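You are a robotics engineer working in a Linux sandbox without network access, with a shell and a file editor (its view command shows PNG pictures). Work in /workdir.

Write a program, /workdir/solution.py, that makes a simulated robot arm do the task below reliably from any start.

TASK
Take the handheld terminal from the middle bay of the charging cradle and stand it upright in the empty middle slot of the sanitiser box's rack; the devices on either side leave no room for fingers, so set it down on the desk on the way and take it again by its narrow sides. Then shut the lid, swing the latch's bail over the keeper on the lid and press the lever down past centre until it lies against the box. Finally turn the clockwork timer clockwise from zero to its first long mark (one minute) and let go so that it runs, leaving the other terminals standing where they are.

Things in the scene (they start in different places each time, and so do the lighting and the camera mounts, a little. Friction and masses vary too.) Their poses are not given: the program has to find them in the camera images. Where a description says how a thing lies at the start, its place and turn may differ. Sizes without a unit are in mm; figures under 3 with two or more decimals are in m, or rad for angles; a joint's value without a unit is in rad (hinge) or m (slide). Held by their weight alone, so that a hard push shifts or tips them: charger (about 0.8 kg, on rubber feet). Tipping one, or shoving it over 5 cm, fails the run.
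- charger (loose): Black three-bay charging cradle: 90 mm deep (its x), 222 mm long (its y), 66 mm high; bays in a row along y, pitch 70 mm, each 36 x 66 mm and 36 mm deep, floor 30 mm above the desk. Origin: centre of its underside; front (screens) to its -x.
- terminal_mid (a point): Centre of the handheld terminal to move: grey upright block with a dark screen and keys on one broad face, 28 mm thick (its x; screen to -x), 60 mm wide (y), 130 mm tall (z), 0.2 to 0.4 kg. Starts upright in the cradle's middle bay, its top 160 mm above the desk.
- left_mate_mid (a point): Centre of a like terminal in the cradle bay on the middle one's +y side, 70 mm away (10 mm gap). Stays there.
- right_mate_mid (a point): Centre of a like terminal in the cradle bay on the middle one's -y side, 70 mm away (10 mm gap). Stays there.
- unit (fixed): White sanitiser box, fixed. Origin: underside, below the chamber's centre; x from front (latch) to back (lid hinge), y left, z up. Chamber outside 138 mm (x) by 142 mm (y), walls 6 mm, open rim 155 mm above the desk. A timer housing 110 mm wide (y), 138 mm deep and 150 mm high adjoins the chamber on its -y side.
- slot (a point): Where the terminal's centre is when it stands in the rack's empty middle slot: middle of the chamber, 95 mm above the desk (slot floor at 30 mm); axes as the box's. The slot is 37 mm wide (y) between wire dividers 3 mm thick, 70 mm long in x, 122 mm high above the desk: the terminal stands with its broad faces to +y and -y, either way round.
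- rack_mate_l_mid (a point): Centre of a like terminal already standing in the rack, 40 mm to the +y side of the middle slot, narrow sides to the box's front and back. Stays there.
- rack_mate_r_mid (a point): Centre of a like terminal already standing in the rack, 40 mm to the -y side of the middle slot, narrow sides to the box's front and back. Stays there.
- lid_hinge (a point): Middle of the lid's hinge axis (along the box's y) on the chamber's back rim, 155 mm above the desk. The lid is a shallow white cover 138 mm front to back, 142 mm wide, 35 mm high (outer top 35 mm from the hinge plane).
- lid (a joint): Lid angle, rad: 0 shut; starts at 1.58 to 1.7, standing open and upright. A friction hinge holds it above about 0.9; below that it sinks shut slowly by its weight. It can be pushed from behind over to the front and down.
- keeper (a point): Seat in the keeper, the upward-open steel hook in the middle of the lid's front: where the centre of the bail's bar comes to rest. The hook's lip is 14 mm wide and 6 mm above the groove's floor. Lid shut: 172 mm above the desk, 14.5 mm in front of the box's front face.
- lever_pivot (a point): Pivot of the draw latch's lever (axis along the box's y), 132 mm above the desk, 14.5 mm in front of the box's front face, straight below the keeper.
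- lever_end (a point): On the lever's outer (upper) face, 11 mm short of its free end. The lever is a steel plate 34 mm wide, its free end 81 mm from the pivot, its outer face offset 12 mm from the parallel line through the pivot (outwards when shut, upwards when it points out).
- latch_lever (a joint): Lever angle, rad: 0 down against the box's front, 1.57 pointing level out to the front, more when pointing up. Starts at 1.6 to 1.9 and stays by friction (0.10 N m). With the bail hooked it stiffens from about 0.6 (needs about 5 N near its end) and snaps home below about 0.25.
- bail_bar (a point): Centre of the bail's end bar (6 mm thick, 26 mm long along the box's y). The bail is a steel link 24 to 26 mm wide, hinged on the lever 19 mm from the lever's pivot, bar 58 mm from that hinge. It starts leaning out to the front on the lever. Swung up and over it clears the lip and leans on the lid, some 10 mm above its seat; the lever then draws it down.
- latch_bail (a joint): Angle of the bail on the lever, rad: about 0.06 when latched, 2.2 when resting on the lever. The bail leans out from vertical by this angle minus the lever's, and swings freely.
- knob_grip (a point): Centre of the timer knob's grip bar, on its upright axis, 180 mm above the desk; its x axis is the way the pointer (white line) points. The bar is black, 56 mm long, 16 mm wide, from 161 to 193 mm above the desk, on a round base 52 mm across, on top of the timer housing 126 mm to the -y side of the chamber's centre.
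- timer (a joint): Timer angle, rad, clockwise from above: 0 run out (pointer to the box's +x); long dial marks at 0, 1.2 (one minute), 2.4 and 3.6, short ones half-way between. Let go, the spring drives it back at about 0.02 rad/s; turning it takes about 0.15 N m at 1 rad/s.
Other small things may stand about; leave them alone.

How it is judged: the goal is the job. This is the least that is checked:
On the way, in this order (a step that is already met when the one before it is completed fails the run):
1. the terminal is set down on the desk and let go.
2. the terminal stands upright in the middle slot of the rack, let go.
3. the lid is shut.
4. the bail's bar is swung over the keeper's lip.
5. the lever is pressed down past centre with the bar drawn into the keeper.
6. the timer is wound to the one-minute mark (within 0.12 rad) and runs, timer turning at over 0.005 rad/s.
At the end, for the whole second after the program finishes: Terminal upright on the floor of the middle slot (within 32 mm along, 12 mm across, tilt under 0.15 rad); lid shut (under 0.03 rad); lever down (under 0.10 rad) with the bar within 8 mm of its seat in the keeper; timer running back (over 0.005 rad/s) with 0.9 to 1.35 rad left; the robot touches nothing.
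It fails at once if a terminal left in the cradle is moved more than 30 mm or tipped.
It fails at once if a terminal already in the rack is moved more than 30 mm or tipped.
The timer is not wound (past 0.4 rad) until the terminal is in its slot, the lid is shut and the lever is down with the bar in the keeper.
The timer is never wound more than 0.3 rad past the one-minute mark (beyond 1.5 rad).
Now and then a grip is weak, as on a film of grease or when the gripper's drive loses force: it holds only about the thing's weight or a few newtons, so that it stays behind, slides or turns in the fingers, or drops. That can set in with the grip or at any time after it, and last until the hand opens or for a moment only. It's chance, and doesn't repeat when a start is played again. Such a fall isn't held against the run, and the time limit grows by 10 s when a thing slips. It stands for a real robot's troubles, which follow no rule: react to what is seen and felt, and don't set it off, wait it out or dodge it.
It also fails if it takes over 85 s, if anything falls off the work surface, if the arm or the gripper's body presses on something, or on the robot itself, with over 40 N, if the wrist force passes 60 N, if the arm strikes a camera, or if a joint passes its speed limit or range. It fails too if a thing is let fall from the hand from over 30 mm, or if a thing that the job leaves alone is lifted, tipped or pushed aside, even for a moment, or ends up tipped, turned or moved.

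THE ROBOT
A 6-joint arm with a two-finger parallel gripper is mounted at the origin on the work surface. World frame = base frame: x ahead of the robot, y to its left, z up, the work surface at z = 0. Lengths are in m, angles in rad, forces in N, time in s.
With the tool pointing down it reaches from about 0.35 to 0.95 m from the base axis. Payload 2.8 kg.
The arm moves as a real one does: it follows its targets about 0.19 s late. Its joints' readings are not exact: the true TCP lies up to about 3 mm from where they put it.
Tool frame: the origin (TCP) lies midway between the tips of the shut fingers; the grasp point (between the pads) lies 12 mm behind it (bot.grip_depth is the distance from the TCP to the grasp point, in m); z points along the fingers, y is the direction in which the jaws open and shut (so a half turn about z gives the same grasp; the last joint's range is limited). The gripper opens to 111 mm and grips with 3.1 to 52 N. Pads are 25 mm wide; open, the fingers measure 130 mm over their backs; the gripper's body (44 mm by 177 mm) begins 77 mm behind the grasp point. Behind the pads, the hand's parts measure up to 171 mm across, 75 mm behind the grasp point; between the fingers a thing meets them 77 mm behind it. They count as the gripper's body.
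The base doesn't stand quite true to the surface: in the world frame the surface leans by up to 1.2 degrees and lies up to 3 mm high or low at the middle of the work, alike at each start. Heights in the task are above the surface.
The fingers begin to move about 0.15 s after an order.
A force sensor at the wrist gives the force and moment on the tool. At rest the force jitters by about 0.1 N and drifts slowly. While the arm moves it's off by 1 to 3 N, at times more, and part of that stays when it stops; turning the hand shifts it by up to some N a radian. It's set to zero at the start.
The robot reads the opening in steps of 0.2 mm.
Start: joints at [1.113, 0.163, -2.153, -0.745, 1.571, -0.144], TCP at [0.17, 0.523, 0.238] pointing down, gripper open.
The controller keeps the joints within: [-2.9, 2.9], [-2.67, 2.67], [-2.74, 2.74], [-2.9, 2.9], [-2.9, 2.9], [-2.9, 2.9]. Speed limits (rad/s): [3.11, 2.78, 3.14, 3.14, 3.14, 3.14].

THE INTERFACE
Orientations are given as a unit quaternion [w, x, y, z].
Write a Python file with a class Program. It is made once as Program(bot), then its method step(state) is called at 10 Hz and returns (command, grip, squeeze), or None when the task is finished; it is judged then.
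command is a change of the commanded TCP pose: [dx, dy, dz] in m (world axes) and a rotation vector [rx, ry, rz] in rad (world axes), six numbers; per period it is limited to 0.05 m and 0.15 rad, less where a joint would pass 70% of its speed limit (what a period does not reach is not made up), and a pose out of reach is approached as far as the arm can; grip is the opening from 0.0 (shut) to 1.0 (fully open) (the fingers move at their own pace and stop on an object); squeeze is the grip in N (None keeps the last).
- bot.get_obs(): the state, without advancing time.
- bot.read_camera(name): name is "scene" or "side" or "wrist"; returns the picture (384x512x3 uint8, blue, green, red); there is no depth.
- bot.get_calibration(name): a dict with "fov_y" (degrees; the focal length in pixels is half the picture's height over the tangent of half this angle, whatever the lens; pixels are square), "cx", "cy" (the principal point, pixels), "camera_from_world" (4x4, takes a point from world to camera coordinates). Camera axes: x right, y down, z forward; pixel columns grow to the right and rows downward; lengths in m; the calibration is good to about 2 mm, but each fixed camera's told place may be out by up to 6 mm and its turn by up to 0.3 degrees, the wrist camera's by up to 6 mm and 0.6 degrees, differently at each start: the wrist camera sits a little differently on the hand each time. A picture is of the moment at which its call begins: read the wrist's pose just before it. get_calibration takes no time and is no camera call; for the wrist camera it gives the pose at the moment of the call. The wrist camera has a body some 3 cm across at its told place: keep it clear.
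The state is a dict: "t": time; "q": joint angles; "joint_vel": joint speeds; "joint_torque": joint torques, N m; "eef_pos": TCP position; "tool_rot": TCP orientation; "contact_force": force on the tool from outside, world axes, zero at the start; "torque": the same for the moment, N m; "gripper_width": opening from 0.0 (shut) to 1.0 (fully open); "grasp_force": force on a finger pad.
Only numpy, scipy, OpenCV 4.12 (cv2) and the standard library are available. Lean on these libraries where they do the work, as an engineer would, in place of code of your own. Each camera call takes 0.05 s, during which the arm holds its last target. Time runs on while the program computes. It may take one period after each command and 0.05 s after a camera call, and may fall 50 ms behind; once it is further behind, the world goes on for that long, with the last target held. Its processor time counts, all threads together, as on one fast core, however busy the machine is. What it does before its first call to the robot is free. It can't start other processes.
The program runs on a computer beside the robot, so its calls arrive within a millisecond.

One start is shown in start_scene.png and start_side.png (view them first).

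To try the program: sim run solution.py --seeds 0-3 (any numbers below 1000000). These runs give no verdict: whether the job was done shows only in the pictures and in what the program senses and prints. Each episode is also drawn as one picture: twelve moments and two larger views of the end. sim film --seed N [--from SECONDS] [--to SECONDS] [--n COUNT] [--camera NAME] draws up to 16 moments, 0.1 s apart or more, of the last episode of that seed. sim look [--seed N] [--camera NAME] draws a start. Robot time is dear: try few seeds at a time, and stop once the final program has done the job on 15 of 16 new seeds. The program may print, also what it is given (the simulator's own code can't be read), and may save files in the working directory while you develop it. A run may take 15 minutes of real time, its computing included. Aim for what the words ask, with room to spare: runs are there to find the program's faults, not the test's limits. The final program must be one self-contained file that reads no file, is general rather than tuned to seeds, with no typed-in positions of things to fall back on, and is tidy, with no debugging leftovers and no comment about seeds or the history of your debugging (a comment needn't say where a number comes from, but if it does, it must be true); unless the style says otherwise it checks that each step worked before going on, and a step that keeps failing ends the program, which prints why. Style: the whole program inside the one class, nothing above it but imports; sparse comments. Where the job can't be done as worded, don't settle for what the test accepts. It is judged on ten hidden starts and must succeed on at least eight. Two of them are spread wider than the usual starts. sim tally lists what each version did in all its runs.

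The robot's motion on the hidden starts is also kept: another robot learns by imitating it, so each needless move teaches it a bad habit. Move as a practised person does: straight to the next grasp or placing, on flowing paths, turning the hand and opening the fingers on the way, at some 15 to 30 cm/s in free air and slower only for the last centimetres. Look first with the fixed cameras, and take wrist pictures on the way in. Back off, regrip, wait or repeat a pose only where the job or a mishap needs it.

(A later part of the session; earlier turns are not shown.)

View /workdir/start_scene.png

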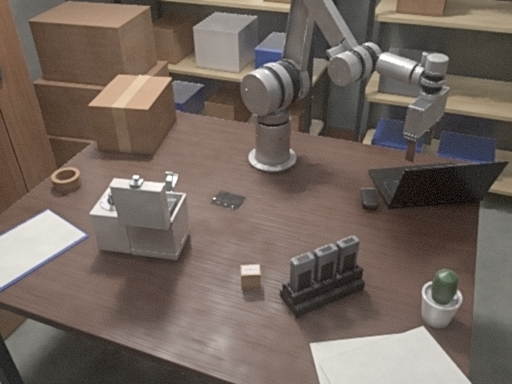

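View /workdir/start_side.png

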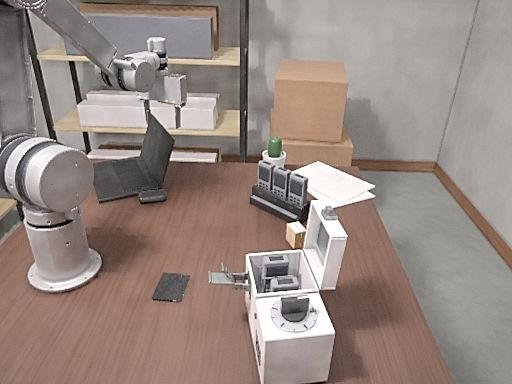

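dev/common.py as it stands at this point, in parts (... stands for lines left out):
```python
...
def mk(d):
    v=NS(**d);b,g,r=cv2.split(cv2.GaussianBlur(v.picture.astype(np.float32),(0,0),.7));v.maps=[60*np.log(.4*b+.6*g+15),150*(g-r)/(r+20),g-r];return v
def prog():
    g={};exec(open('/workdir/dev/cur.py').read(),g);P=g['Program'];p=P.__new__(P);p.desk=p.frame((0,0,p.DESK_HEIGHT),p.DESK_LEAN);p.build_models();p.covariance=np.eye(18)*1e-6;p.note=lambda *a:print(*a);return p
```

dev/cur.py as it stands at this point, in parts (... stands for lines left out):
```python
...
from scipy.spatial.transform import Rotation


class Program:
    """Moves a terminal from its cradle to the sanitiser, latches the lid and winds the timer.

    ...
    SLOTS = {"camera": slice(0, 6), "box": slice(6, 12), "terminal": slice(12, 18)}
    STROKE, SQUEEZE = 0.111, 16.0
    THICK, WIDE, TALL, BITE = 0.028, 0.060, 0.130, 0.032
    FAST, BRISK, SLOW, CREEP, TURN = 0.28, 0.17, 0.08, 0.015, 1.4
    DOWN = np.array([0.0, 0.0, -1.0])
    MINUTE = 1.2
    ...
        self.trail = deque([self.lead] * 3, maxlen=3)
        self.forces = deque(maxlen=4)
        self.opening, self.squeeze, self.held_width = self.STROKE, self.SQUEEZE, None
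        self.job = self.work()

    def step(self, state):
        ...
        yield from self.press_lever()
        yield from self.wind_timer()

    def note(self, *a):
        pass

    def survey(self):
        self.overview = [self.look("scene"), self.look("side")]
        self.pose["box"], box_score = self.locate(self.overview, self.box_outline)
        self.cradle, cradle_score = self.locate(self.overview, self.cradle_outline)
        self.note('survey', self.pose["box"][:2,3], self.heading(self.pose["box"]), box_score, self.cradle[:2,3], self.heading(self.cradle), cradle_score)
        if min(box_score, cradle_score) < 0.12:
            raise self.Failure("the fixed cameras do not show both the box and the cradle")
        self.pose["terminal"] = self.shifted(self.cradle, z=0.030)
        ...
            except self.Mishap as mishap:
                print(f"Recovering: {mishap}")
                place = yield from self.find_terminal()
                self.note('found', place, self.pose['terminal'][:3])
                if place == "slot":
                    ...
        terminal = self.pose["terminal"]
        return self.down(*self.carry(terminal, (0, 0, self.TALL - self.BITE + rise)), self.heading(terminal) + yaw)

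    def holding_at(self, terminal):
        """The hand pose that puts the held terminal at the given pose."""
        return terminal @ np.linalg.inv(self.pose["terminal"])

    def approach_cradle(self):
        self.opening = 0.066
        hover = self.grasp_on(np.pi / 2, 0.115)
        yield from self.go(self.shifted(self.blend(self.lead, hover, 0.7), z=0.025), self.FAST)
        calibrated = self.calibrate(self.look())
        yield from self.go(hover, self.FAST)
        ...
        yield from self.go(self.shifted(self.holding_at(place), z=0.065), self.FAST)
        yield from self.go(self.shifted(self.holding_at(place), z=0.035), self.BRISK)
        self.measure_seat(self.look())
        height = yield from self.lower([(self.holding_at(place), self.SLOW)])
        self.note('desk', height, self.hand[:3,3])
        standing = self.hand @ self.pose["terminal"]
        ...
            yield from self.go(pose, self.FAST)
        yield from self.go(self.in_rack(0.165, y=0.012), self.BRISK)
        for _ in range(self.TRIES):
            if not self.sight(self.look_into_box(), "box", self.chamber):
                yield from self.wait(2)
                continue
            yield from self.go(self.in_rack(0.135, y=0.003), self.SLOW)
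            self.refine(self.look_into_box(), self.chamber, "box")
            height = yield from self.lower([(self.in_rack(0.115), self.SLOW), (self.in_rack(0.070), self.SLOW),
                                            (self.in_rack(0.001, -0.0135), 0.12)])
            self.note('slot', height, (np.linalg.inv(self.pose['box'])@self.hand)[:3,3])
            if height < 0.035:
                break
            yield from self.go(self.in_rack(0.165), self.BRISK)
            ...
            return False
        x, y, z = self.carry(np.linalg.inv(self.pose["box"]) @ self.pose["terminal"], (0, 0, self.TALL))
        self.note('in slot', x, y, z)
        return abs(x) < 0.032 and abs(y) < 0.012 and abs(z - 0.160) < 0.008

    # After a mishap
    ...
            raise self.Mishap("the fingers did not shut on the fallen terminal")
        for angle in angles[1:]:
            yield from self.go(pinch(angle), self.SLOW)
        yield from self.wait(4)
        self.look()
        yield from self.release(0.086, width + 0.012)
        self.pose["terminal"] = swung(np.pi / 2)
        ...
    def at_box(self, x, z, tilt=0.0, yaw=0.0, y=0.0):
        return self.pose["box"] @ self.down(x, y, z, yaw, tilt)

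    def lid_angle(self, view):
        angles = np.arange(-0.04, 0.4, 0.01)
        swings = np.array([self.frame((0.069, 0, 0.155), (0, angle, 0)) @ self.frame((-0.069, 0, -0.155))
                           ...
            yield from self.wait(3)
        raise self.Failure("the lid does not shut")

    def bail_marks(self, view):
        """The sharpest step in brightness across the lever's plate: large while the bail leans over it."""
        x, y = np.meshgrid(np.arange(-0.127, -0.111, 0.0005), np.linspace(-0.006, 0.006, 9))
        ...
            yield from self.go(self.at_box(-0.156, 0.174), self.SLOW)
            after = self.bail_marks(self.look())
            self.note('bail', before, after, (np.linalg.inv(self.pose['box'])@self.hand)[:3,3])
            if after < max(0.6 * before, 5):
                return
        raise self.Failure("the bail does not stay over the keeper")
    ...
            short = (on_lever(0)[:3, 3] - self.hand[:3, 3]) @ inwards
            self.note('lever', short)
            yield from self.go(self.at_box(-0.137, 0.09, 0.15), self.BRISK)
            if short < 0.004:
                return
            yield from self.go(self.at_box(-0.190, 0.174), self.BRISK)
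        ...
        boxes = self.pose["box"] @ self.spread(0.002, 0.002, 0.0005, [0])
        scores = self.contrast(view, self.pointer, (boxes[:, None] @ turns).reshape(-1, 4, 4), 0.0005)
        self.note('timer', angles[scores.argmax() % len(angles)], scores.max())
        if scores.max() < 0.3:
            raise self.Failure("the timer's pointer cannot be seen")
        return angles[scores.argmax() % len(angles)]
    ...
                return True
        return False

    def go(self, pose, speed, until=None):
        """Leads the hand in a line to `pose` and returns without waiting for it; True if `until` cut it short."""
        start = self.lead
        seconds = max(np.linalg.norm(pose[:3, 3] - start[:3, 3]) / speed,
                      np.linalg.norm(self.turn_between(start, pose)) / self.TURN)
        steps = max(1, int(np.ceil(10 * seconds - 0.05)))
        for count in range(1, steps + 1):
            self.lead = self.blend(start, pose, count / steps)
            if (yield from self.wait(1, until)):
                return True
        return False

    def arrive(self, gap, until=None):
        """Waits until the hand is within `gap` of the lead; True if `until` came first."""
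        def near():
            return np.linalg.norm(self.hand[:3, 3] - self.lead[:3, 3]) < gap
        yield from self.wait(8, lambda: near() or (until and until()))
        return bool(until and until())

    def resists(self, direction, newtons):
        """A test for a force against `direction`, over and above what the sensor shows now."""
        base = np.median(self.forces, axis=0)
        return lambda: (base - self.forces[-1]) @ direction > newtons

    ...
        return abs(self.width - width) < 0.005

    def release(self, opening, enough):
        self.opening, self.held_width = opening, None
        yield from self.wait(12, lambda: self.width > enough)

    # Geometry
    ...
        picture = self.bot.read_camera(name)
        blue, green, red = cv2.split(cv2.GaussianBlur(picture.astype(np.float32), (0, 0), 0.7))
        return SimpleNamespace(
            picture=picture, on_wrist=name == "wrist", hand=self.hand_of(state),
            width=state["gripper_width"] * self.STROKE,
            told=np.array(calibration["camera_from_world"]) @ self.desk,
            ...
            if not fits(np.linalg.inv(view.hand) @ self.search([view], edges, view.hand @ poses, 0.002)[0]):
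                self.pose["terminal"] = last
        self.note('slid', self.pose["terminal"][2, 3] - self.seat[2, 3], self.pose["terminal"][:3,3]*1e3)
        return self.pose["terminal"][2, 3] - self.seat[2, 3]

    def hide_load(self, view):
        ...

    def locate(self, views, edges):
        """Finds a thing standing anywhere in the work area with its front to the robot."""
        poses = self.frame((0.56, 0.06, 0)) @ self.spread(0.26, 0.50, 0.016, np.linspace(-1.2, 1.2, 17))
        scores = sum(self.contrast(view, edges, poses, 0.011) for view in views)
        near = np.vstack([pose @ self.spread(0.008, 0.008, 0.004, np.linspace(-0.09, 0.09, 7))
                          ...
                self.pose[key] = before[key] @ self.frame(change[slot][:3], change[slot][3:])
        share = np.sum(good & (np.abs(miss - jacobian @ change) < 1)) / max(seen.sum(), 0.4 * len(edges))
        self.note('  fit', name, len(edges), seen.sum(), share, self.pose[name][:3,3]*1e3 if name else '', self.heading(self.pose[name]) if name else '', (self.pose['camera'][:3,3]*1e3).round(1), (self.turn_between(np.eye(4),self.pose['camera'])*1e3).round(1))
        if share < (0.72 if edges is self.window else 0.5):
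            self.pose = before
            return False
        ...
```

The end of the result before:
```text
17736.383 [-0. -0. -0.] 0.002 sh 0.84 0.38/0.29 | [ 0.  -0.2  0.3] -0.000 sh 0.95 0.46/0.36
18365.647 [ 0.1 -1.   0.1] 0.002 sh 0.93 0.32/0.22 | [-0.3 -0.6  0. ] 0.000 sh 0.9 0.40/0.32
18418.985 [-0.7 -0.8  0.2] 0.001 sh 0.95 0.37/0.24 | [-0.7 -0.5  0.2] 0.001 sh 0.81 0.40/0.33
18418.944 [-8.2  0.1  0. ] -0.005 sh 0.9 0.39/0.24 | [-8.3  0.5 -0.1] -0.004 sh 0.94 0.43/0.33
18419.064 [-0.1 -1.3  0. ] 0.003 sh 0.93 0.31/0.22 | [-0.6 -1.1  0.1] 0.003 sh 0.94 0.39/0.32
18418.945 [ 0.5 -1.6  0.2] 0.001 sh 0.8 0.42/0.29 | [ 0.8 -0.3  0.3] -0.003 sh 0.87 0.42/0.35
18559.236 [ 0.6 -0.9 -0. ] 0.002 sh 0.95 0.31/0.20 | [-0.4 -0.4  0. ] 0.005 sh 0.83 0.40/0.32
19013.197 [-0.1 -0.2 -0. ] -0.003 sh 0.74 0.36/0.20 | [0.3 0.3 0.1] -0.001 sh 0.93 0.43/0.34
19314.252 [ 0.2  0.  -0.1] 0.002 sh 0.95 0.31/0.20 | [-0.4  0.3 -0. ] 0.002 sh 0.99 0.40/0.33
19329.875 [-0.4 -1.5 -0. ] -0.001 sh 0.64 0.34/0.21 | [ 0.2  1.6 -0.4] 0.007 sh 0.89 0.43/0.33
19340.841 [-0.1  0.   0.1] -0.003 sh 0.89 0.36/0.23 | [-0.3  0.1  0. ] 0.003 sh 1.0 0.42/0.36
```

```bash
cd /workdir; python3 - <<'E'
import re
s=open('dev/cur.py').read()
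s=s.replace('''    def note(self, *a):
        pass

''','')
s=''.join(l for l in s.splitlines(True) if 'self.note(' not in l)
def rep(a,b):
    global s
    assert s.count(a)==1,(s.count(a),a)
    s=s.replace(a,b)
def span(a,b,new):
    global s
    i=s.index(a);j=s.index(b,i);s=s[:i]+new+s[j:]
span('    def holding_at','    def approach_cradle','''    def holding_at(self, terminal):
        """The hand pose that puts the held terminal at the given pose; a slight turn in the fingers is ignored."""
        seat = self.pose["terminal"].copy()
        if np.linalg.norm(self.turn_between(self.seat, seat)) < 0.04:
            seat[:3, :3] = self.seat[:3, :3]
        return terminal @ np.linalg.inv(seat)

''')
rep('''        height = yield from self.lower([(self.holding_at(place), self.SLOW)])''','''        yield from self.lower([(self.holding_at(place), self.SLOW)])''')
rep('''self.refine(self.look_into_box(), self.chamber, "box")''','''self.sight(self.look_into_box(), "box", self.chamber)''')
rep('''        yield from self.wait(4)
        self.look()
''','''        yield from self.wait(4)
''')
span('    def lid_angle','    def bail_marks','''    def lid_is_shut(self, view):
        """Measures the lid's angle; the edges of a shut lid also correct the box's pose."""
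        angles = np.arange(-0.04, 0.3, 0.01)
        swings = np.array([self.frame((0.069, 0, 0.155), (0, angle, 0)) @ self.frame((-0.069, 0, -0.155))
                           for angle in angles])
        boxes = self.pose["box"] @ self.spread(0.009, 0.004, 0.001, [0])
        scores = self.contrast(view, self.lid, (boxes[:, None] @ swings).reshape(-1, 4, 4), 0.0007)
        box, swing = divmod(scores.argmax(), len(angles))
        if scores.max() < 0.15 or angles[swing] > 0.025:
            return False
        self.pose["box"] = boxes[box]
        self.loosen("box", (0.002, 0.002, 0.0005, 0, 0, 0))
        self.refine(view, self.lid, "box")
        return True

    def shut_lid(self):
        def on_lid(angle):
            cos, sin = np.cos(angle), np.sin(angle)
            return self.at_box(0.0815 - 0.112 * cos + 0.035 * sin, 0.155 + 0.112 * sin + 0.035 * cos)
        self.opening = 0.0
        yield from self.go(self.at_box(0.015, 0.328, yaw=-1.15), self.FAST)
        for _ in range(self.TRIES):
            yield from self.go(self.at_box(0.138, 0.330, yaw=-0.47), self.FAST)
            yield from self.go(self.at_box(0.152, 0.268), self.BRISK)
            for angle in np.arange(1.7, 0.15, -0.15):
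                yield from self.go(on_lid(angle), 0.18)
            yield from self.go(self.at_box(-0.165, 0.212), 0.23)
            if self.lid_is_shut(self.look()):
                return
            yield from self.go(self.at_box(-0.105, 0.225), self.SLOW)
            yield from self.arrive(0.003)
            if self.lid_is_shut(self.look()):
                yield from self.go(self.at_box(-0.165, 0.212), self.BRISK)
                return
            yield from self.go(self.at_box(-0.105, 0.335), self.FAST)
        raise self.Failure("the lid does not shut")

''')
span('    def go(self','    def resists','''    def go(self, pose, speed, until=None):
        """Leads the hand in a line to `pose` and returns without waiting for it; True if `until` cut it short."""
        start, turn = self.lead, self.turn_between(self.lead, pose)
        seconds = max(np.linalg.norm(pose[:3, 3] - start[:3, 3]) / speed,
                      np.linalg.norm(turn) / self.TURN, np.linalg.norm(turn[:2]) / self.TILT)
        steps = max(1, int(np.ceil(10 * seconds - 0.05)))
        for count in range(1, steps + 1):
            self.lead = self.blend(start, pose, count / steps)
            if (yield from self.wait(1, until)):
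                return True
        return False

    def arrive(self, gap, until=lambda: False):
        """Waits until the hand is within `gap` of the lead; True if `until` came first."""
        def behind():
            return np.linalg.norm(self.hand[:3, 3] - self.lead[:3, 3])
        if not (yield from self.wait(8, lambda: behind() < gap or until())) and behind() > 0.006:
            self.sent = self.hand  # the controller dropped part of a command: send it again
            yield from self.wait(5, until)
        return until()

''')
rep("FAST, BRISK, SLOW, CREEP, TURN = 0.28, 0.17, 0.08, 0.015, 1.4","FAST, BRISK, SLOW, CREEP = 0.28, 0.17, 0.08, 0.015\n    TURN, TILT = 1.4, 0.7")
rep("        self.job = self.work()","        self.overview = self.clutter = self.cradle = self.last_rest = self.seat = None\n        self.job = self.work()")
rep("        self.opening, self.held_width = opening, None\n        yield from self.wait(12","        self.opening, self.squeeze, self.held_width = opening, self.SQUEEZE, None\n        yield from self.wait(12")
rep("np.linspace(-1.2, 1.2, 17))","np.linspace(-1.2, 1.2, 17))")
rep("picture=picture, on_wrist","picture=picture, on_wrist")
open('solution.py','w').write(s)
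E
cat > dev/build.sh <<'E'
cd /workdir; cp solution.py dev/cur.py
( sed 's/^class Program:/class Base:/' solution.py | sed 's/^        if share < /        self.note("  fit", name, len(edges), share, self.pose[name][:3,3]*1e3 if name else "", self.heading(self.pose[name]) if name else "")\n&/; s/^        if scores.max() < 0.15 or/        self.note("lid", angles[swing], scores.max(), boxes[box][:3,3]-self.pose["box"][:3,3])\n&/; s/^            if short < /            self.note("lever", short)\n&/; s/^            if height < /            self.note("slot", height)\n&/; s/^            if after < /            self.note("bail", before, after)\n&/; s/^        return abs(x) < 0.032/        self.note("in slot", x, y, z)\n&/; s/^        if scores.max() < 0.3:/        self.note("timer", angles[scores.argmax() % len(angles)], scores.max())\n&/; s/^        if min(box_score/        self.note("survey", self.pose["box"][:2,3], self.heading(self.pose["box"]), box_score, self.cradle[:2,3], self.heading(self.cradle), cradle_score)\n&/; s/^        return self.pose\["terminal"\]\[2, 3\] - self.seat/        self.note("slid ", self.pose["terminal"][2, 3] - self.seat[2, 3])\n&/'; cat dev/wrap.py; echo "FAULT=${1:-None}" ) > dev/logged.py
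E
sh dev/build.sh; cat solution.py; awk 'length>120' solution.py
```

```text
from collections import deque
from itertools import product
from types import SimpleNamespace

import cv2
import numpy as np
from scipy.spatial.transform import Rotation


class Program:
    """Moves a terminal from its cradle to the sanitiser, latches the lid and winds the timer.

    Poses are 4x4 matrices in the desk frame: the world frame leant so that the desk is z = 0.
    A terminal's origin is the centre of its underside. The steps are generators that yield once a period.
    """

    DESK_LEAN, DESK_HEIGHT = (0.001, -0.0135, 0), -0.0078
    BRIGHT, GREY, GREEN = range(3)
    SLOTS = {"camera": slice(0, 6), "box": slice(6, 12), "terminal": slice(12, 18)}
    STROKE, SQUEEZE = 0.111, 16.0
    THICK, WIDE, TALL, BITE = 0.028, 0.060, 0.130, 0.032
    FAST, BRISK, SLOW, CREEP = 0.28, 0.17, 0.08, 0.015
    TURN, TILT = 1.4, 0.7
    DOWN = np.array([0.0, 0.0, -1.0])
    MINUTE = 1.2
    TRIES = 3

    class Failure(Exception):
        """The job cannot be finished."""

    class Mishap(Exception):
        """The terminal is not where it should be and has to be found again."""

    def __init__(self, bot):
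        cv2.setNumThreads(1)
        self.desk = self.frame((0, 0, self.DESK_HEIGHT), self.DESK_LEAN)
        self.build_models()
        self.pose = {name: np.eye(4) for name in self.SLOTS}
        self.covariance = np.eye(18) * 1e-4
        self.expect("camera", np.eye(4), [0.0035] * 3 + [0.006] * 3)
        self.bot = bot
        self.lead = self.sent = self.hand_of(bot.get_obs())
        self.trail = deque([self.lead] * 3, maxlen=3)
        self.forces = deque(maxlen=4)
        self.opening, self.squeeze, self.held_width = self.STROKE, self.SQUEEZE, None
        self.overview = self.clutter = self.cradle = self.last_rest = self.seat = None
        self.job = self.work()

    def step(self, state):
        self.hand, self.width = self.hand_of(state), state["gripper_width"] * self.STROKE
        self.pad_force = state["grasp_force"]
        self.forces.append(np.asarray(state["contact_force"]) @ self.desk[:3, :3])
        try:
            next(self.job)
        except StopIteration:
            return None
        except self.Failure as reason:
            print(f"Stopped at {state['t']:.1f} s: {reason}")
            return None
        return self.command(), self.opening / self.STROKE, self.squeeze

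    # The job

    def work(self):
        self.survey()
        yield from self.move_terminal()
        yield from self.shut_lid()
        yield from self.swing_bail()
        yield from self.press_lever()
        yield from self.wind_timer()

    def survey(self):
        self.overview = [self.look("scene"), self.look("side")]
        self.pose["box"], box_score = self.locate(self.overview, self.box_outline)
        self.cradle, cradle_score = self.locate(self.overview, self.cradle_outline)
        if min(box_score, cradle_score) < 0.12:
            raise self.Failure("the fixed cameras do not show both the box and the cradle")
        self.pose["terminal"] = self.shifted(self.cradle, z=0.030)
        self.clutter = self.map_clutter()

    def room(self, points):
        """Level distance from each point to the nearest part of the cradle or box that stands as high."""
        box = self.pose["box"]
        blocks = [(self.cradle, (0, 0), (0.045, 0.111), 0.066), (self.cradle, (0, 0), (0.016, 0.102), 0.160),
                  (box, (0, -0.055), (0.069, 0.126), 0.160), (box, (0.095, 0), (0.027, 0.071), 0.315),
                  (box, (-0.115, 0), (0.050, 0.017), 0.195)]
        distances = []
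        for pose, centre, half, height in blocks:
            local = self.carry(np.linalg.inv(pose), points)
            beside = np.linalg.norm(np.maximum(np.abs(local[:, :2] - centre) - half, 0), axis=1)
            distances.append(np.where(local[:, 2] < height + 0.005, beside, np.inf))
        return np.min(distances, axis=0)

    def map_clutter(self):
        """Desk points, and how far the colour within 7 cm of each departs from bare desk in both fixed views."""
        x, y = np.meshgrid(np.arange(0.2, 0.8, 0.005), np.arange(-0.3, 0.6, 0.005))
        points, oddness = np.dstack([x, y, 0 * x]), []
        for view in self.overview:
            u, v = self.pixels(view, self.carry(view.told, points)).transpose(2, 0, 1)
            colour = cv2.cvtColor(self.sample(view.picture, u, v), cv2.COLOR_BGR2Lab)
            odd = (np.float32(colour) - cv2.medianBlur(colour, 51)) * (0.2, 1, 1)
            oddness.append(cv2.blur(np.linalg.norm(odd, axis=2), (3, 3)))
        disc = cv2.getStructuringElement(cv2.MORPH_ELLIPSE, (29, 29))
        return points.reshape(-1, 3), cv2.dilate(np.minimum(*oddness), disc).ravel()

    def free_spot(self):
        """A bare place within reach before or behind the cradle, as near as may be to the way to the box."""
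        points, clutter = self.clutter
        by_cradle, by_box = (self.carry(np.linalg.inv(pose), points) for pose in (self.cradle, self.pose["box"]))
        way = np.linalg.norm(by_cradle, axis=1) + np.linalg.norm(by_box, axis=1)
        shortfalls = (0.085 - np.abs(by_cradle[:, 0]), 0.13 - by_box[:, 1],
                      0.100 - self.room(points), 0.41 - np.linalg.norm(points, axis=1))
        return points[np.argmin(way + 0.05 * np.clip(clutter - 4, 0, 12) + 50 * np.maximum(shortfalls, 0).sum(axis=0))]

    # The terminal

    def move_terminal(self):
        yield from self.approach_cradle()
        place = "cradle"
        for _ in range(self.TRIES + 2):
            try:
                if place == "cradle":
                    yield from self.take_from_cradle()
                    yield from self.set_down()
                    yield from self.turn_to_narrow_sides()
                else:
                    if place == "lying":
                        yield from self.stand_up()
                    yield from self.approach_standing()
                yield from self.take(self.WIDE, "standing", 0.060)
                yield from self.put_in_slot()
                return
            except self.Mishap as mishap:
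                print(f"Recovering: {mishap}")
                place = yield from self.find_terminal()
                if place == "slot":
                    return
        raise self.Failure("the terminal keeps getting away")

    def grasp_on(self, yaw, rise=0.0):
        terminal = self.pose["terminal"]
        return self.down(*self.carry(terminal, (0, 0, self.TALL - self.BITE + rise)), self.heading(terminal) + yaw)

    def holding_at(self, terminal):
        """The hand pose that puts the held terminal at the given pose; a slight turn in the fingers is ignored."""
        seat = self.pose["terminal"].copy()
        if np.linalg.norm(self.turn_between(self.seat, seat)) < 0.04:
            seat[:3, :3] = self.seat[:3, :3]
        return terminal @ np.linalg.inv(seat)

    def approach_cradle(self):
        self.opening = 0.066
        hover = self.grasp_on(np.pi / 2, 0.115)
        yield from self.go(self.shifted(self.blend(self.lead, hover, 0.7), z=0.025), self.FAST)
        calibrated = self.calibrate(self.look())
        yield from self.go(hover, self.FAST)
        yield from self.go(self.shifted(hover, z=-0.03), self.BRISK)
        for _ in range(self.TRIES):
            view, guess = self.look(), self.pose["terminal"]
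            calibrated = calibrated or self.calibrate(view)
            if (self.sight(view, "terminal", self.windows, along=0.08)
                    and np.linalg.norm(self.pose["terminal"][:3, 3] - guess[:3, 3]) < 0.025):
                self.cradle = self.shifted(self.pose["terminal"], z=-0.030)
                self.last_rest = "cradle", self.pose["terminal"]
                return
            yield from self.go(self.grasp_on(np.pi / 2, 0.10), self.BRISK)
            yield from self.wait(3)
        raise self.Failure("the wrist camera does not find the terminals in the cradle")

    def take_from_cradle(self):
        yield from self.go(self.grasp_on(np.pi / 2, 0.040), self.BRISK)
        self.refine(self.look(), self.window, "terminal")
        if not (yield from self.reach(self.grasp_on(np.pi / 2), 0.012)):
            raise self.Mishap("the fingers landed on the terminal")
        yield from self.take(self.THICK, "cradle", 0.068)

    def take(self, width, place, rise):
        """Grips and lifts the upright terminal; while it is held, its pose is kept in the tool frame."""
        support = self.pose["terminal"]
        self.last_rest = place, support
        if not (yield from self.grip(width, self.SQUEEZE)):
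            raise self.Mishap("the fingers did not shut on the terminal")
        seat = np.linalg.inv(self.hand) @ support
        top = self.carry(seat, (0, 0, self.TALL))
        square = np.round(self.heading(seat) / (np.pi / 2)) * np.pi / 2
        self.pose["terminal"] = self.seat = self.down(top[0], 0, top[2] + self.TALL, square)
        self.held_width = self.width
        yield from self.go(self.shifted(self.lead, z=rise), 0.15)
        if self.measure_seat(self.look()) > 0.006:
            yield from self.arrive(0.004)
            self.measure_seat(self.look())
            yield from self.lower([(self.holding_at(support), self.SLOW)])
            raise self.Mishap("the terminal slid in the fingers")

    def set_down(self):
        halfway = (self.heading(self.cradle) + self.heading(self.pose["box"]) - np.pi / 2) / 2
        place = self.frame(self.free_spot(), (0, 0, halfway))
        outwards = self.cradle[:3, 0] * np.sign((place[:3, 3] - self.cradle[:3, 3]) @ self.cradle[:3, 0])
        yield from self.go(self.shifted(self.lead, *(0.068 * outwards)), self.BRISK)
        yield from self.go(self.shifted(self.holding_at(place), z=0.065), self.FAST)
        yield from self.go(self.shifted(self.holding_at(place), z=0.035), self.BRISK)
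        self.measure_seat(self.look())
        yield from self.lower([(self.holding_at(place), self.SLOW)])
        standing = self.hand @ self.pose["terminal"]
        standing = self.frame((*standing[:2, 3], 0), (0, 0, self.heading(standing)))
        self.last_rest = "standing", standing
        yield from self.release(0.086, 0.040)
        self.expect("terminal", standing, (0.0008, 0.003, 0.001, 0.003, 0.003, 0.01))
        if not self.refine(self.look(), self.window, "terminal"):
            raise self.Mishap("the terminal does not stand where it was put")

    def turn_to_narrow_sides(self):
        yield from self.go(self.grasp_on(0), self.SLOW)
        view = self.look()
        self.refine(view, self.upright_edges(self.pose["terminal"], view), "terminal")

    def in_rack(self, rise, x=-0.020, y=0.0):
        """The hand pose over the slot; the terminal is forward and leant so that the hand clears the open lid."""
        return self.holding_at(self.pose["box"] @ self.frame((x, y, 0.030 + rise), (0, -0.035, 0))
                               @ self.frame(turn=(0, 0, -np.pi / 2 - self.heading(self.seat))))

    def look_into_box(self):
        view = self.look()
        self.measure_seat(view)
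        self.hide_load(view)
        return view

    def put_in_slot(self):
        behind_lid = self.carry(np.linalg.inv(self.pose["box"]), self.lead[:3, 3])[0] > 0.03
        way = [self.in_rack(0.170, 0.0, 0.135)] * bool(behind_lid) + [self.in_rack(0.170, y=0.06)]
        clear = self.blend(self.lead, way[0], 0.025 / max(np.linalg.norm(way[0][:2, 3] - self.lead[:2, 3]), 0.025))
        clear[2, 3] = way[0][2, 3] - 0.015
        for pose in [clear] + way:
            yield from self.go(pose, self.FAST)
        yield from self.go(self.in_rack(0.165, y=0.012), self.BRISK)
        for _ in range(self.TRIES):
            if not self.sight(self.look_into_box(), "box", self.chamber):
                yield from self.wait(2)
                continue
            yield from self.go(self.in_rack(0.135, y=0.003), self.SLOW)
            self.sight(self.look_into_box(), "box", self.chamber)
            height = yield from self.lower([(self.in_rack(0.115), self.SLOW), (self.in_rack(0.070), self.SLOW),
                                            (self.in_rack(0.001, -0.0135), 0.12)])
            if height < 0.035:
                break
            yield from self.go(self.in_rack(0.165), self.BRISK)
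            yield from self.arrive(0.008)
        else:
            raise self.Failure("the terminal does not go down into the slot")
        yield from self.release(0.070, 0.064)
        yield from self.go(self.shifted(self.lead, z=0.035), 0.12)
        yield from self.go(self.shifted(self.lead, z=0.075), self.FAST)
        if not self.in_slot(self.look()):
            raise self.Mishap("the terminal is not seen standing in the slot")

    def in_slot(self, view):
        middle = self.pose["box"] @ self.frame((0, 0, 0.030), (0, 0, -np.pi / 2))
        poses = middle @ self.spread(0.010, 0.030, 0.002, (-0.08, 0, 0.08))
        self.expect("terminal", self.search([view], self.window, poses, 0.002)[0],
                    (0.003, 0.003, 0.01, 0.01, 0.01, 0.06))
        if not self.refine(view, self.window, "terminal"):
            return False
        x, y, z = self.carry(np.linalg.inv(self.pose["box"]) @ self.pose["terminal"], (0, 0, self.TALL))
        return abs(x) < 0.032 and abs(y) < 0.012 and abs(z - 0.160) < 0.008

    # After a mishap

    def find_terminal(self):
        """Stops, lets go, backs off and looks; returns "cradle", "slot", "standing" or "lying"."""
        self.lead = self.hand
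        self.trail.extend([self.lead] * 3)
        yield from self.release(0.070, 0.064)
        x, y, z = self.hand[:3, 3]
        at_box = np.linalg.norm(self.pose["box"][:2, 3] - (x, y)) < 0.10
        yield from self.go(self.shifted(self.lead, z=max((0.24 if at_box else 0.19) - z, 0.01)), self.BRISK)
        yield from self.arrive(0.008)
        view = self.look()
        if at_box and self.in_slot(view):
            return "slot"
        place, self.pose["terminal"] = self.last_rest
        if np.hypot(*(self.pose["terminal"][:2, 3] - (x, y))) < 0.04 and self.sight(view, "terminal", self.window):
            yield from self.go(self.down(*self.pose["terminal"][:2, 3], self.lead[2, 3], self.heading(self.lead)), self.BRISK)
            return place
        self.opening = 0.086
        yield from self.go(self.shifted(self.lead, z=max(0.25 - self.lead[2, 3], 0)), self.FAST)
        yield from self.go(self.down(x, y, 0.34, self.heading(self.pose["box"]) - 0.4), self.FAST)
        yield from self.arrive(0.005)
        self.pose["terminal"] = self.search_desk(x, y)
        return "standing" if self.pose["terminal"][2, 2] > 0.5 else "lying"

    def search_desk(self, x, y):
        """The terminal's pose on the desk near (x, y), standing or lying on any long face."""
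        views = [self.look(name) for name in ("wrist", "scene", "side")]
        grid = self.frame((x, y, 0)) @ self.spread(0.2, 0.2, 0.01, np.arange(0, np.pi, np.pi / 14))
        grid = grid[self.room(grid[:, :3, 3]) > 0.01]
        fallen = self.frame((-self.TALL / 2, 0, 0), (0, np.pi / 2, 0))
< truncated lines 297-630 >
...= centre + out * (half_x, half_y, 0)
            along = np.cross((0, 0, 1), out) * (half_x, half_y, 0)
            rows.append(self.edge(middle - along, middle + along, -inside * out, channel, count))
        return np.vstack(rows)

    def cuboid(self, centre, half, spacing):
        """All twelve edges of a colourless block; those on its silhouette stand out against the desk."""
        rows = []
        for axis in np.eye(3):
            for a, b in ((1, 1), (1, -1), (-1, 1), (-1, -1)):
                out = a * np.roll(axis, 1) + b * np.roll(axis, 2)
                middle, along = centre + out * half, axis * half
                count = 1 + int(2 * along.sum() / spacing)
                rows.append(self.edge(middle - along, middle + along, -out / np.sqrt(2), self.GREY, count))
        return np.vstack(rows)

    def moved(self, pose, edges):
        turn = pose[:3, :3].T
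        return np.c_[self.carry(pose, edges[:, :3]), edges[:, 3:6] @ turn, edges[:, 6:9] @ turn, edges[:, 9]]

    def build_models(self):
        rect, bright, grey = self.rectangle, self.BRIGHT, self.GREY
        bays = (-0.07, 0, 0.07)
        self.window = rect((0, 0, self.TALL), 0.009, 0.017, -1, bright, 10)
        self.windows = np.vstack([rect((0, y, self.TALL), 0.009, 0.017, -1, bright, 6) for y in bays])
        self.battery = self.moved(self.frame((0.014, 0, 0.0545), (0, np.pi / 2, 0)),
                                  rect((0, 0, 0), 0.0405, 0.020, -1, bright, 8))
        self.screen = self.moved(self.frame((-0.014, 0, 0.090), (0, np.pi / 2, 0)),
                                 rect((0, 0, 0), 0.026, 0.025, -1, bright, 8))
        self.body = self.cuboid((0, 0, 0.065), (0.0135, 0.0295, 0.0645), 0.02)
        self.feet = rect((0, 0, 0.0036), 0.014, 0.030, 1, grey, 8)
        self.cradle_outline = np.vstack(
            [self.cuboid((0, 0, 0.113), (0.014, 0.100, 0.047), 0.04),
             rect((0, 0, 0.003), 0.045, 0.111, -1, bright, 5)]
            + [rect((0, y, 0.160), 0.014, 0.030, 1, bright, 2, (0, 2)) for y in bays]
            + [self.edge((0.014, y + side * 0.019, 0.08), (0.014, y + side * 0.019, 0.125), (0, side, 0), bright, 2)
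               for y, side in product(bays, (-1, 1))]
            + [self.edge((0.014, y - 0.02, 0.125), (0.014, y + 0.02, 0.125), (0, 0, 1), bright, 3) for y in bays])
        self.box_outline = np.vstack([
            self.cuboid((0, -0.055, 0.076), (0.069, 0.126, 0.076), 0.04),
            self.cuboid((0.093, 0, 0.222), (0.018, 0.071, 0.069), 0.06),
            rect((0, -0.126, 0.150), 0.069, 0.055, 1, bright, 4, (0, 2, 3)),
            rect((0, -0.126, 0.160), 0.026, 0.024, -1, bright, 3, (0, 2, 3))])
        housing = rect((0, -0.126, 0.1465), 0.069, 0.0546, 1, bright, 10, (0, 2, 3))
        self.chamber = np.vstack(
            [rect((0, 0, 0.155), 0.0629, 0.0647, -1, bright, 12, (1, 3))]
            + [rect((0, 0, 0.155), 0.069, 0.0712, 1, channel, 12, (1, 2)) for channel in (bright, grey)]
            + [rect((0, -0.092, 0.1465), 0.069, 0.025, 1, channel, 8, (0, 2)) for channel in (bright, grey)]
            + [rect((0, y, 0.160), 0.013, 0.009, -1, bright, 6, (1, 3)) for y in (-0.04, 0.04)])
        self.lid = rect((0, 0, 0.1888), 0.069, 0.071, 1, bright, 24, (0, 1, 2, 3))
        mark = rect((0.039, 0, 0.1525), 0.0056, 0.0011, -1, bright, 3)
        self.dial = np.vstack([self.moved(self.frame((0, -0.126, 0), (0, 0, -minutes * self.MINUTE)), mark)
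                               for minutes in range(4)] + [housing])
        self.pointer = np.vstack([rect((0.0157, 0, 0.1925), 0.011, 0.0019, 1, bright, 10, (1, 3)),
                                  rect((0.0157, 0, 0.1925), 0.011, 0.0019, 1, bright, 2, (0, 2))])

    def pads(self, width):
        rows = []
        for y in (-width / 2 + 0.0004, width / 2 + 0.0003):
            corner = (-0.0103, y, -0.002)
            rows.append(self.edge((0.0125, y, -0.002), corner, (0, 0, -1), self.GREEN, 10))
            rows.append(self.edge(corner, (-0.0103, y, -0.040), (1, 0, 0), self.GREEN, 10))
        return np.vstack(rows)

    # Vision

    def look(self, name="wrist"):
        state, calibration = self.bot.get_obs(), self.bot.get_calibration(name)
        picture = self.bot.read_camera(name)
        blue, green, red = cv2.split(cv2.GaussianBlur(picture.astype(np.float32), (0, 0), 0.7))
        return SimpleNamespace(
            picture=picture, on_wrist=name == "wrist", hand=self.hand_of(state),
            width=state["gripper_width"] * self.STROKE,
            told=np.array(calibration["camera_from_world"]) @ self.desk,
            focal=len(picture) / 2 / np.tan(np.radians(calibration["fov_y"]) / 2),
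            centre=np.array([calibration["cx"], calibration["cy"]]),
            maps=[60 * np.log(0.4 * blue + 0.6 * green + 15), 150 * (green - red) / (red + 20), green - red])

    def camera_from_desk(self, view):
        return np.linalg.inv(self.pose["camera"]) @ view.told if view.on_wrist else view.told

    @staticmethod
    def pixels(view, points):
        return points[..., :2] / np.maximum(points[..., 2:], 1e-3) * view.focal + view.centre

    @staticmethod
    def sample(image, u, v):
        return cv2.remap(image, np.float32(u), np.float32(v), cv2.INTER_LINEAR, borderValue=np.nan)

    def calibrate(self, view):
        return self.refine(view, self.pads(view.width), in_hand=True, spans=(20, 10, 4, 2))

    def sight(self, view, name, edges, along=0.025):
        """Finds a standing thing in a wrist picture near where it is thought to be."""
        guess = self.pose[name]
        poses = guess @ self.spread(0.025, along, 0.0025, np.linspace(-0.2, 0.2, 11))
        self.expect(name, self.search([view], edges[::2], poses, 0.003)[0], (0.006, 0.006, 0.0012, 0.003, 0.003, 0.15))
        if self.refine(view, edges, name, spans=(5, 3, 2)):
            return True
        self.pose[name] = guess
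        return False

    def eye_in(self, pose, view):
        return np.linalg.inv(self.camera_from_desk(view) @ pose)[:3, 3]

    def marks_facing(self, eye):
        shown = (eye[2] > self.TALL + 0.03, eye[0] > 0.045, eye[0] < -0.045)
        return [marks for marks, facing in zip((self.window, self.battery, self.screen), shown) if facing]

    def upright_edges(self, terminal, view):
        eye = self.eye_in(terminal, view)
        return np.vstack(self.marks_facing(eye) + [self.feet[self.feet[:, 6:8] @ eye[:2] < -0.045]])

    def match_outline(self, view, terminal, step):
        """The pose near `terminal` whose silhouette fits best, and its score."""
        faces_shown = np.sum(self.body[:, 6:9] * (self.eye_in(terminal, view) - self.body[:, :3]) < -1e-6, axis=1)
        middle = self.frame(self.carry(terminal, (0, 0, self.TALL / 2)))
        moves = self.spread(5 * step, 5 * step, step, np.linspace(-60, 60, 9) * step)
        return self.search([view], self.body[faces_shown == 1], middle @ moves @ np.linalg.inv(middle) @ terminal,
                           0.001 + step)

    def marks_seen(self, view, terminal):
        poses = self.spread(0.003, 0.003, 0.0015, [0]) @ terminal
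        return sum(self.search([view], marks, poses, 0.003)[1]
                   for marks in self.marks_facing(self.eye_in(terminal, view)))

    def measure_seat(self, view):
        """Updates how the terminal sits in the fingers; returns how far it has slid down since it was gripped."""
        def fits(pose):
            self.expect("terminal", pose, (slack @ np.abs(self.seat[:3, :3])).ravel())
            return self.refine(view, edges, "terminal", in_hand=True, spans=(5, 3, 2))
        slack = np.array([(0.004, 0.0002, 0.004), (0.001, 0.04, 0.001)])
        last = self.pose["terminal"]
        edges = self.upright_edges(view.hand @ last, view)
        if not fits(last):
            turned = np.array([self.frame((0, 0, -0.016), (0, angle, 0)) @ self.shifted(last, z=0.016)
                               for angle in np.linspace(-0.3, 0.3, 21)])
            poses = np.vstack([self.frame((x, 0, z)) @ turned for x, z in
                               product(np.linspace(-0.006, 0.006, 7), np.arange(-0.024, 0.031, 0.002))])
            if not fits(np.linalg.inv(view.hand) @ self.search([view], edges, view.hand @ poses, 0.002)[0]):
                self.pose["terminal"] = last
        return self.pose["terminal"][2, 3] - self.seat[2, 3]

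    def hide_load(self, view):
        """Blanks the held terminal and the fingers beside it."""
        corners = self.carry(self.pose["terminal"], list(product((-0.017, 0.017), (-0.033, 0.033), (0, self.TALL))))
        fingers = list(product((-0.013, 0.013), (-0.040, 0.040), (-0.08, 0)))
        for points in (corners, fingers):
            outline = self.pixels(view, self.carry(self.camera_from_desk(view) @ view.hand, points))
            for image in view.maps:
                cv2.fillConvexPoly(image, cv2.convexHull(np.int32(outline)), np.nan)

    def contrast(self, view, edges, poses, reach):
        """How well each pose fits, -1 to 1, comparing the picture at `reach` to both sides of the edges."""
        lens = np.array([[view.focal, 0, view.centre[0], 0], [0, view.focal, view.centre[1], 0], [0, 0, 1, 0]])
        rows = np.float32(lens @ self.camera_from_desk(view) @ poses).transpose(1, 0, 2).copy()
        total = np.zeros(len(poses), np.float32)
        for channel in np.unique(edges[:, 9]):
            part = edges[edges[:, 9] == channel]
            points = np.vstack([part[:, :3] + sign * reach * part[:, 6:9] for sign in (1, -1)])
            points = np.float32(np.c_[points, np.ones(len(points))].T)
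            for first in range(0, len(poses), 1000):
                u, v, w = rows[:, first:first + 1000] @ points
                values = self.sample(view.maps[int(channel)], u / w, v / w)
                step = cv2.patchNaNs(values[:, :len(part)] - values[:, len(part):])
                total[first:first + 1000] += (step / (np.abs(step) + 8)).sum(axis=1)
        return total / len(edges)

    def spread(self, half_x, half_y, step, yaws):
        """Level moves on a grid, each with every turn about the vertical."""
        turned = np.array([self.frame(turn=(0, 0, yaw)) for yaw in yaws])
        x, y = np.meshgrid(*(step * np.arange(-round(h / step), round(h / step) + 1) for h in (half_x, half_y)))
        poses = np.repeat(turned[None], x.size, axis=0)
        poses[..., 0, 3] += x.reshape(-1, 1)
        poses[..., 1, 3] += y.reshape(-1, 1)
        return poses.reshape(-1, 4, 4)

    def search(self, views, edges, poses, reach):
        scores = np.mean([self.contrast(view, edges, poses, reach) for view in views], axis=0)
        return poses[scores.argmax()], scores.max()

    def locate(self, views, edges):
        """Finds a thing standing anywhere in the work area with its front to the robot."""
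        poses = self.frame((0.56, 0.06, 0)) @ self.spread(0.26, 0.50, 0.016, np.linspace(-1.2, 1.2, 17))
        scores = sum(self.contrast(view, edges, poses, 0.011) for view in views)
        near = np.vstack([pose @ self.spread(0.008, 0.008, 0.004, np.linspace(-0.09, 0.09, 7))
                          for pose in poses[np.argsort(scores)[-25:]]])
        return self.search(views, edges, near, 0.006)

    def expect(self, name, pose, spread):
        slot = self.SLOTS[name]
        self.pose[name] = pose
        self.covariance[slot, :] = self.covariance[:, slot] = 0
        self.covariance[slot, slot] = np.diag(np.square(spread))

    def loosen(self, name, spread):
        slot = self.SLOTS[name]
        self.covariance[slot, slot] += np.diag(np.square(spread))

    def find_edges(self, view, edges, pose, span):
        """The strongest step of the right sign within `span` pixels across each model edge."""
        pose = self.camera_from_desk(view) @ pose
        at, ahead, beside = (self.pixels(view, self.carry(pose, edges[:, :3] + 1e-3 * offset))
                             for offset in (0, edges[:, 3:6], edges[:, 6:9]))
        normals = (ahead - at)[:, ::-1] * (1, -1)
        normals *= (np.sign(np.sum(normals * (beside - at), axis=1)) / np.linalg.norm(normals, axis=1))[:, None]
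        offsets = np.arange(-span - 1, span + 1.1, 0.25)
        u, v = (at[:, None] + offsets[:, None] * normals[:, None]).transpose(2, 0, 1)
        profiles = np.choose(edges[:, 9:].astype(int), [self.sample(image, u, v) for image in view.maps])
        steps = np.nan_to_num(profiles[:, 8:] - profiles[:, :-8])
        seen = np.isfinite(profiles).all(axis=1)
        return at + offsets[4 + steps.argmax(axis=1), None] * normals, normals, seen, seen & (steps.max(axis=1) > 3)

    def refine(self, view, edges, name=None, in_hand=False, spans=(7, 4, 2, 2)):
        """Iterated Kalman update of a thing's pose and the wrist camera's mounting from one picture.

        Returns whether most of the visible edge points fit; if not, nothing is changed.
        """
        before, change = dict(self.pose), np.zeros(24)
        prior = np.zeros((24, 24))
        prior[:18, :18] = np.linalg.inv(self.covariance)
        prior[18:, 18:] = np.diag(np.repeat((1e-5, 1e-5) if in_hand else (8e-4, 1.5e-3), 3) ** -2.0)
        for span in spans:
            pose = (view.hand if in_hand else np.eye(4)) @ self.pose.get(name, np.eye(4))
            pose = np.linalg.inv(view.told) @ self.frame(-change[18:21], -change[21:]) @ view.told @ pose
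            found, normals, seen, good = self.find_edges(view, edges, pose, span)
            pose = self.camera_from_desk(view) @ pose
            points = self.carry(pose, edges[:, :3])
            miss = np.sum((found - self.pixels(view, points)) * normals, axis=1)
            slope = np.c_[normals, -np.sum(normals * points[:, :2], axis=1) / points[:, 2]] * view.focal / points[:, 2:]
            jacobian = np.zeros((len(edges), 24))
            jacobian[:, :6] = jacobian[:, 18:] = -np.c_[slope, np.cross(points, slope)]
            if name:
                slope = slope @ pose[:3, :3]
                jacobian[:, self.SLOTS[name]] = np.c_[slope, np.cross(edges[:, :3], slope)]
            miss += jacobian @ change
            for scale in np.geomspace(span, 0.7, 6):
                weights = 0.4 * good / (1 + ((miss - jacobian @ change) / scale) ** 2) ** 2
                information = prior + jacobian.T * weights @ jacobian
                change = np.linalg.solve(information, jacobian.T @ (weights * miss))
            for key, slot in self.SLOTS.items():
                self.pose[key] = before[key] @ self.frame(change[slot][:3], change[slot][3:])
        share = np.sum(good & (np.abs(miss - jacobian @ change) < 1)) / max(seen.sum(), 0.4 * len(edges))
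        if share < (0.72 if edges is self.window else 0.5):
            self.pose = before
            return False
        self.covariance = np.linalg.inv(information)[:18, :18]
        return True
            yield from self.go(self.down(*self.pose["terminal"][:2, 3], self.lead[2, 3], self.heading(self.lead)), self.BRISK)
```

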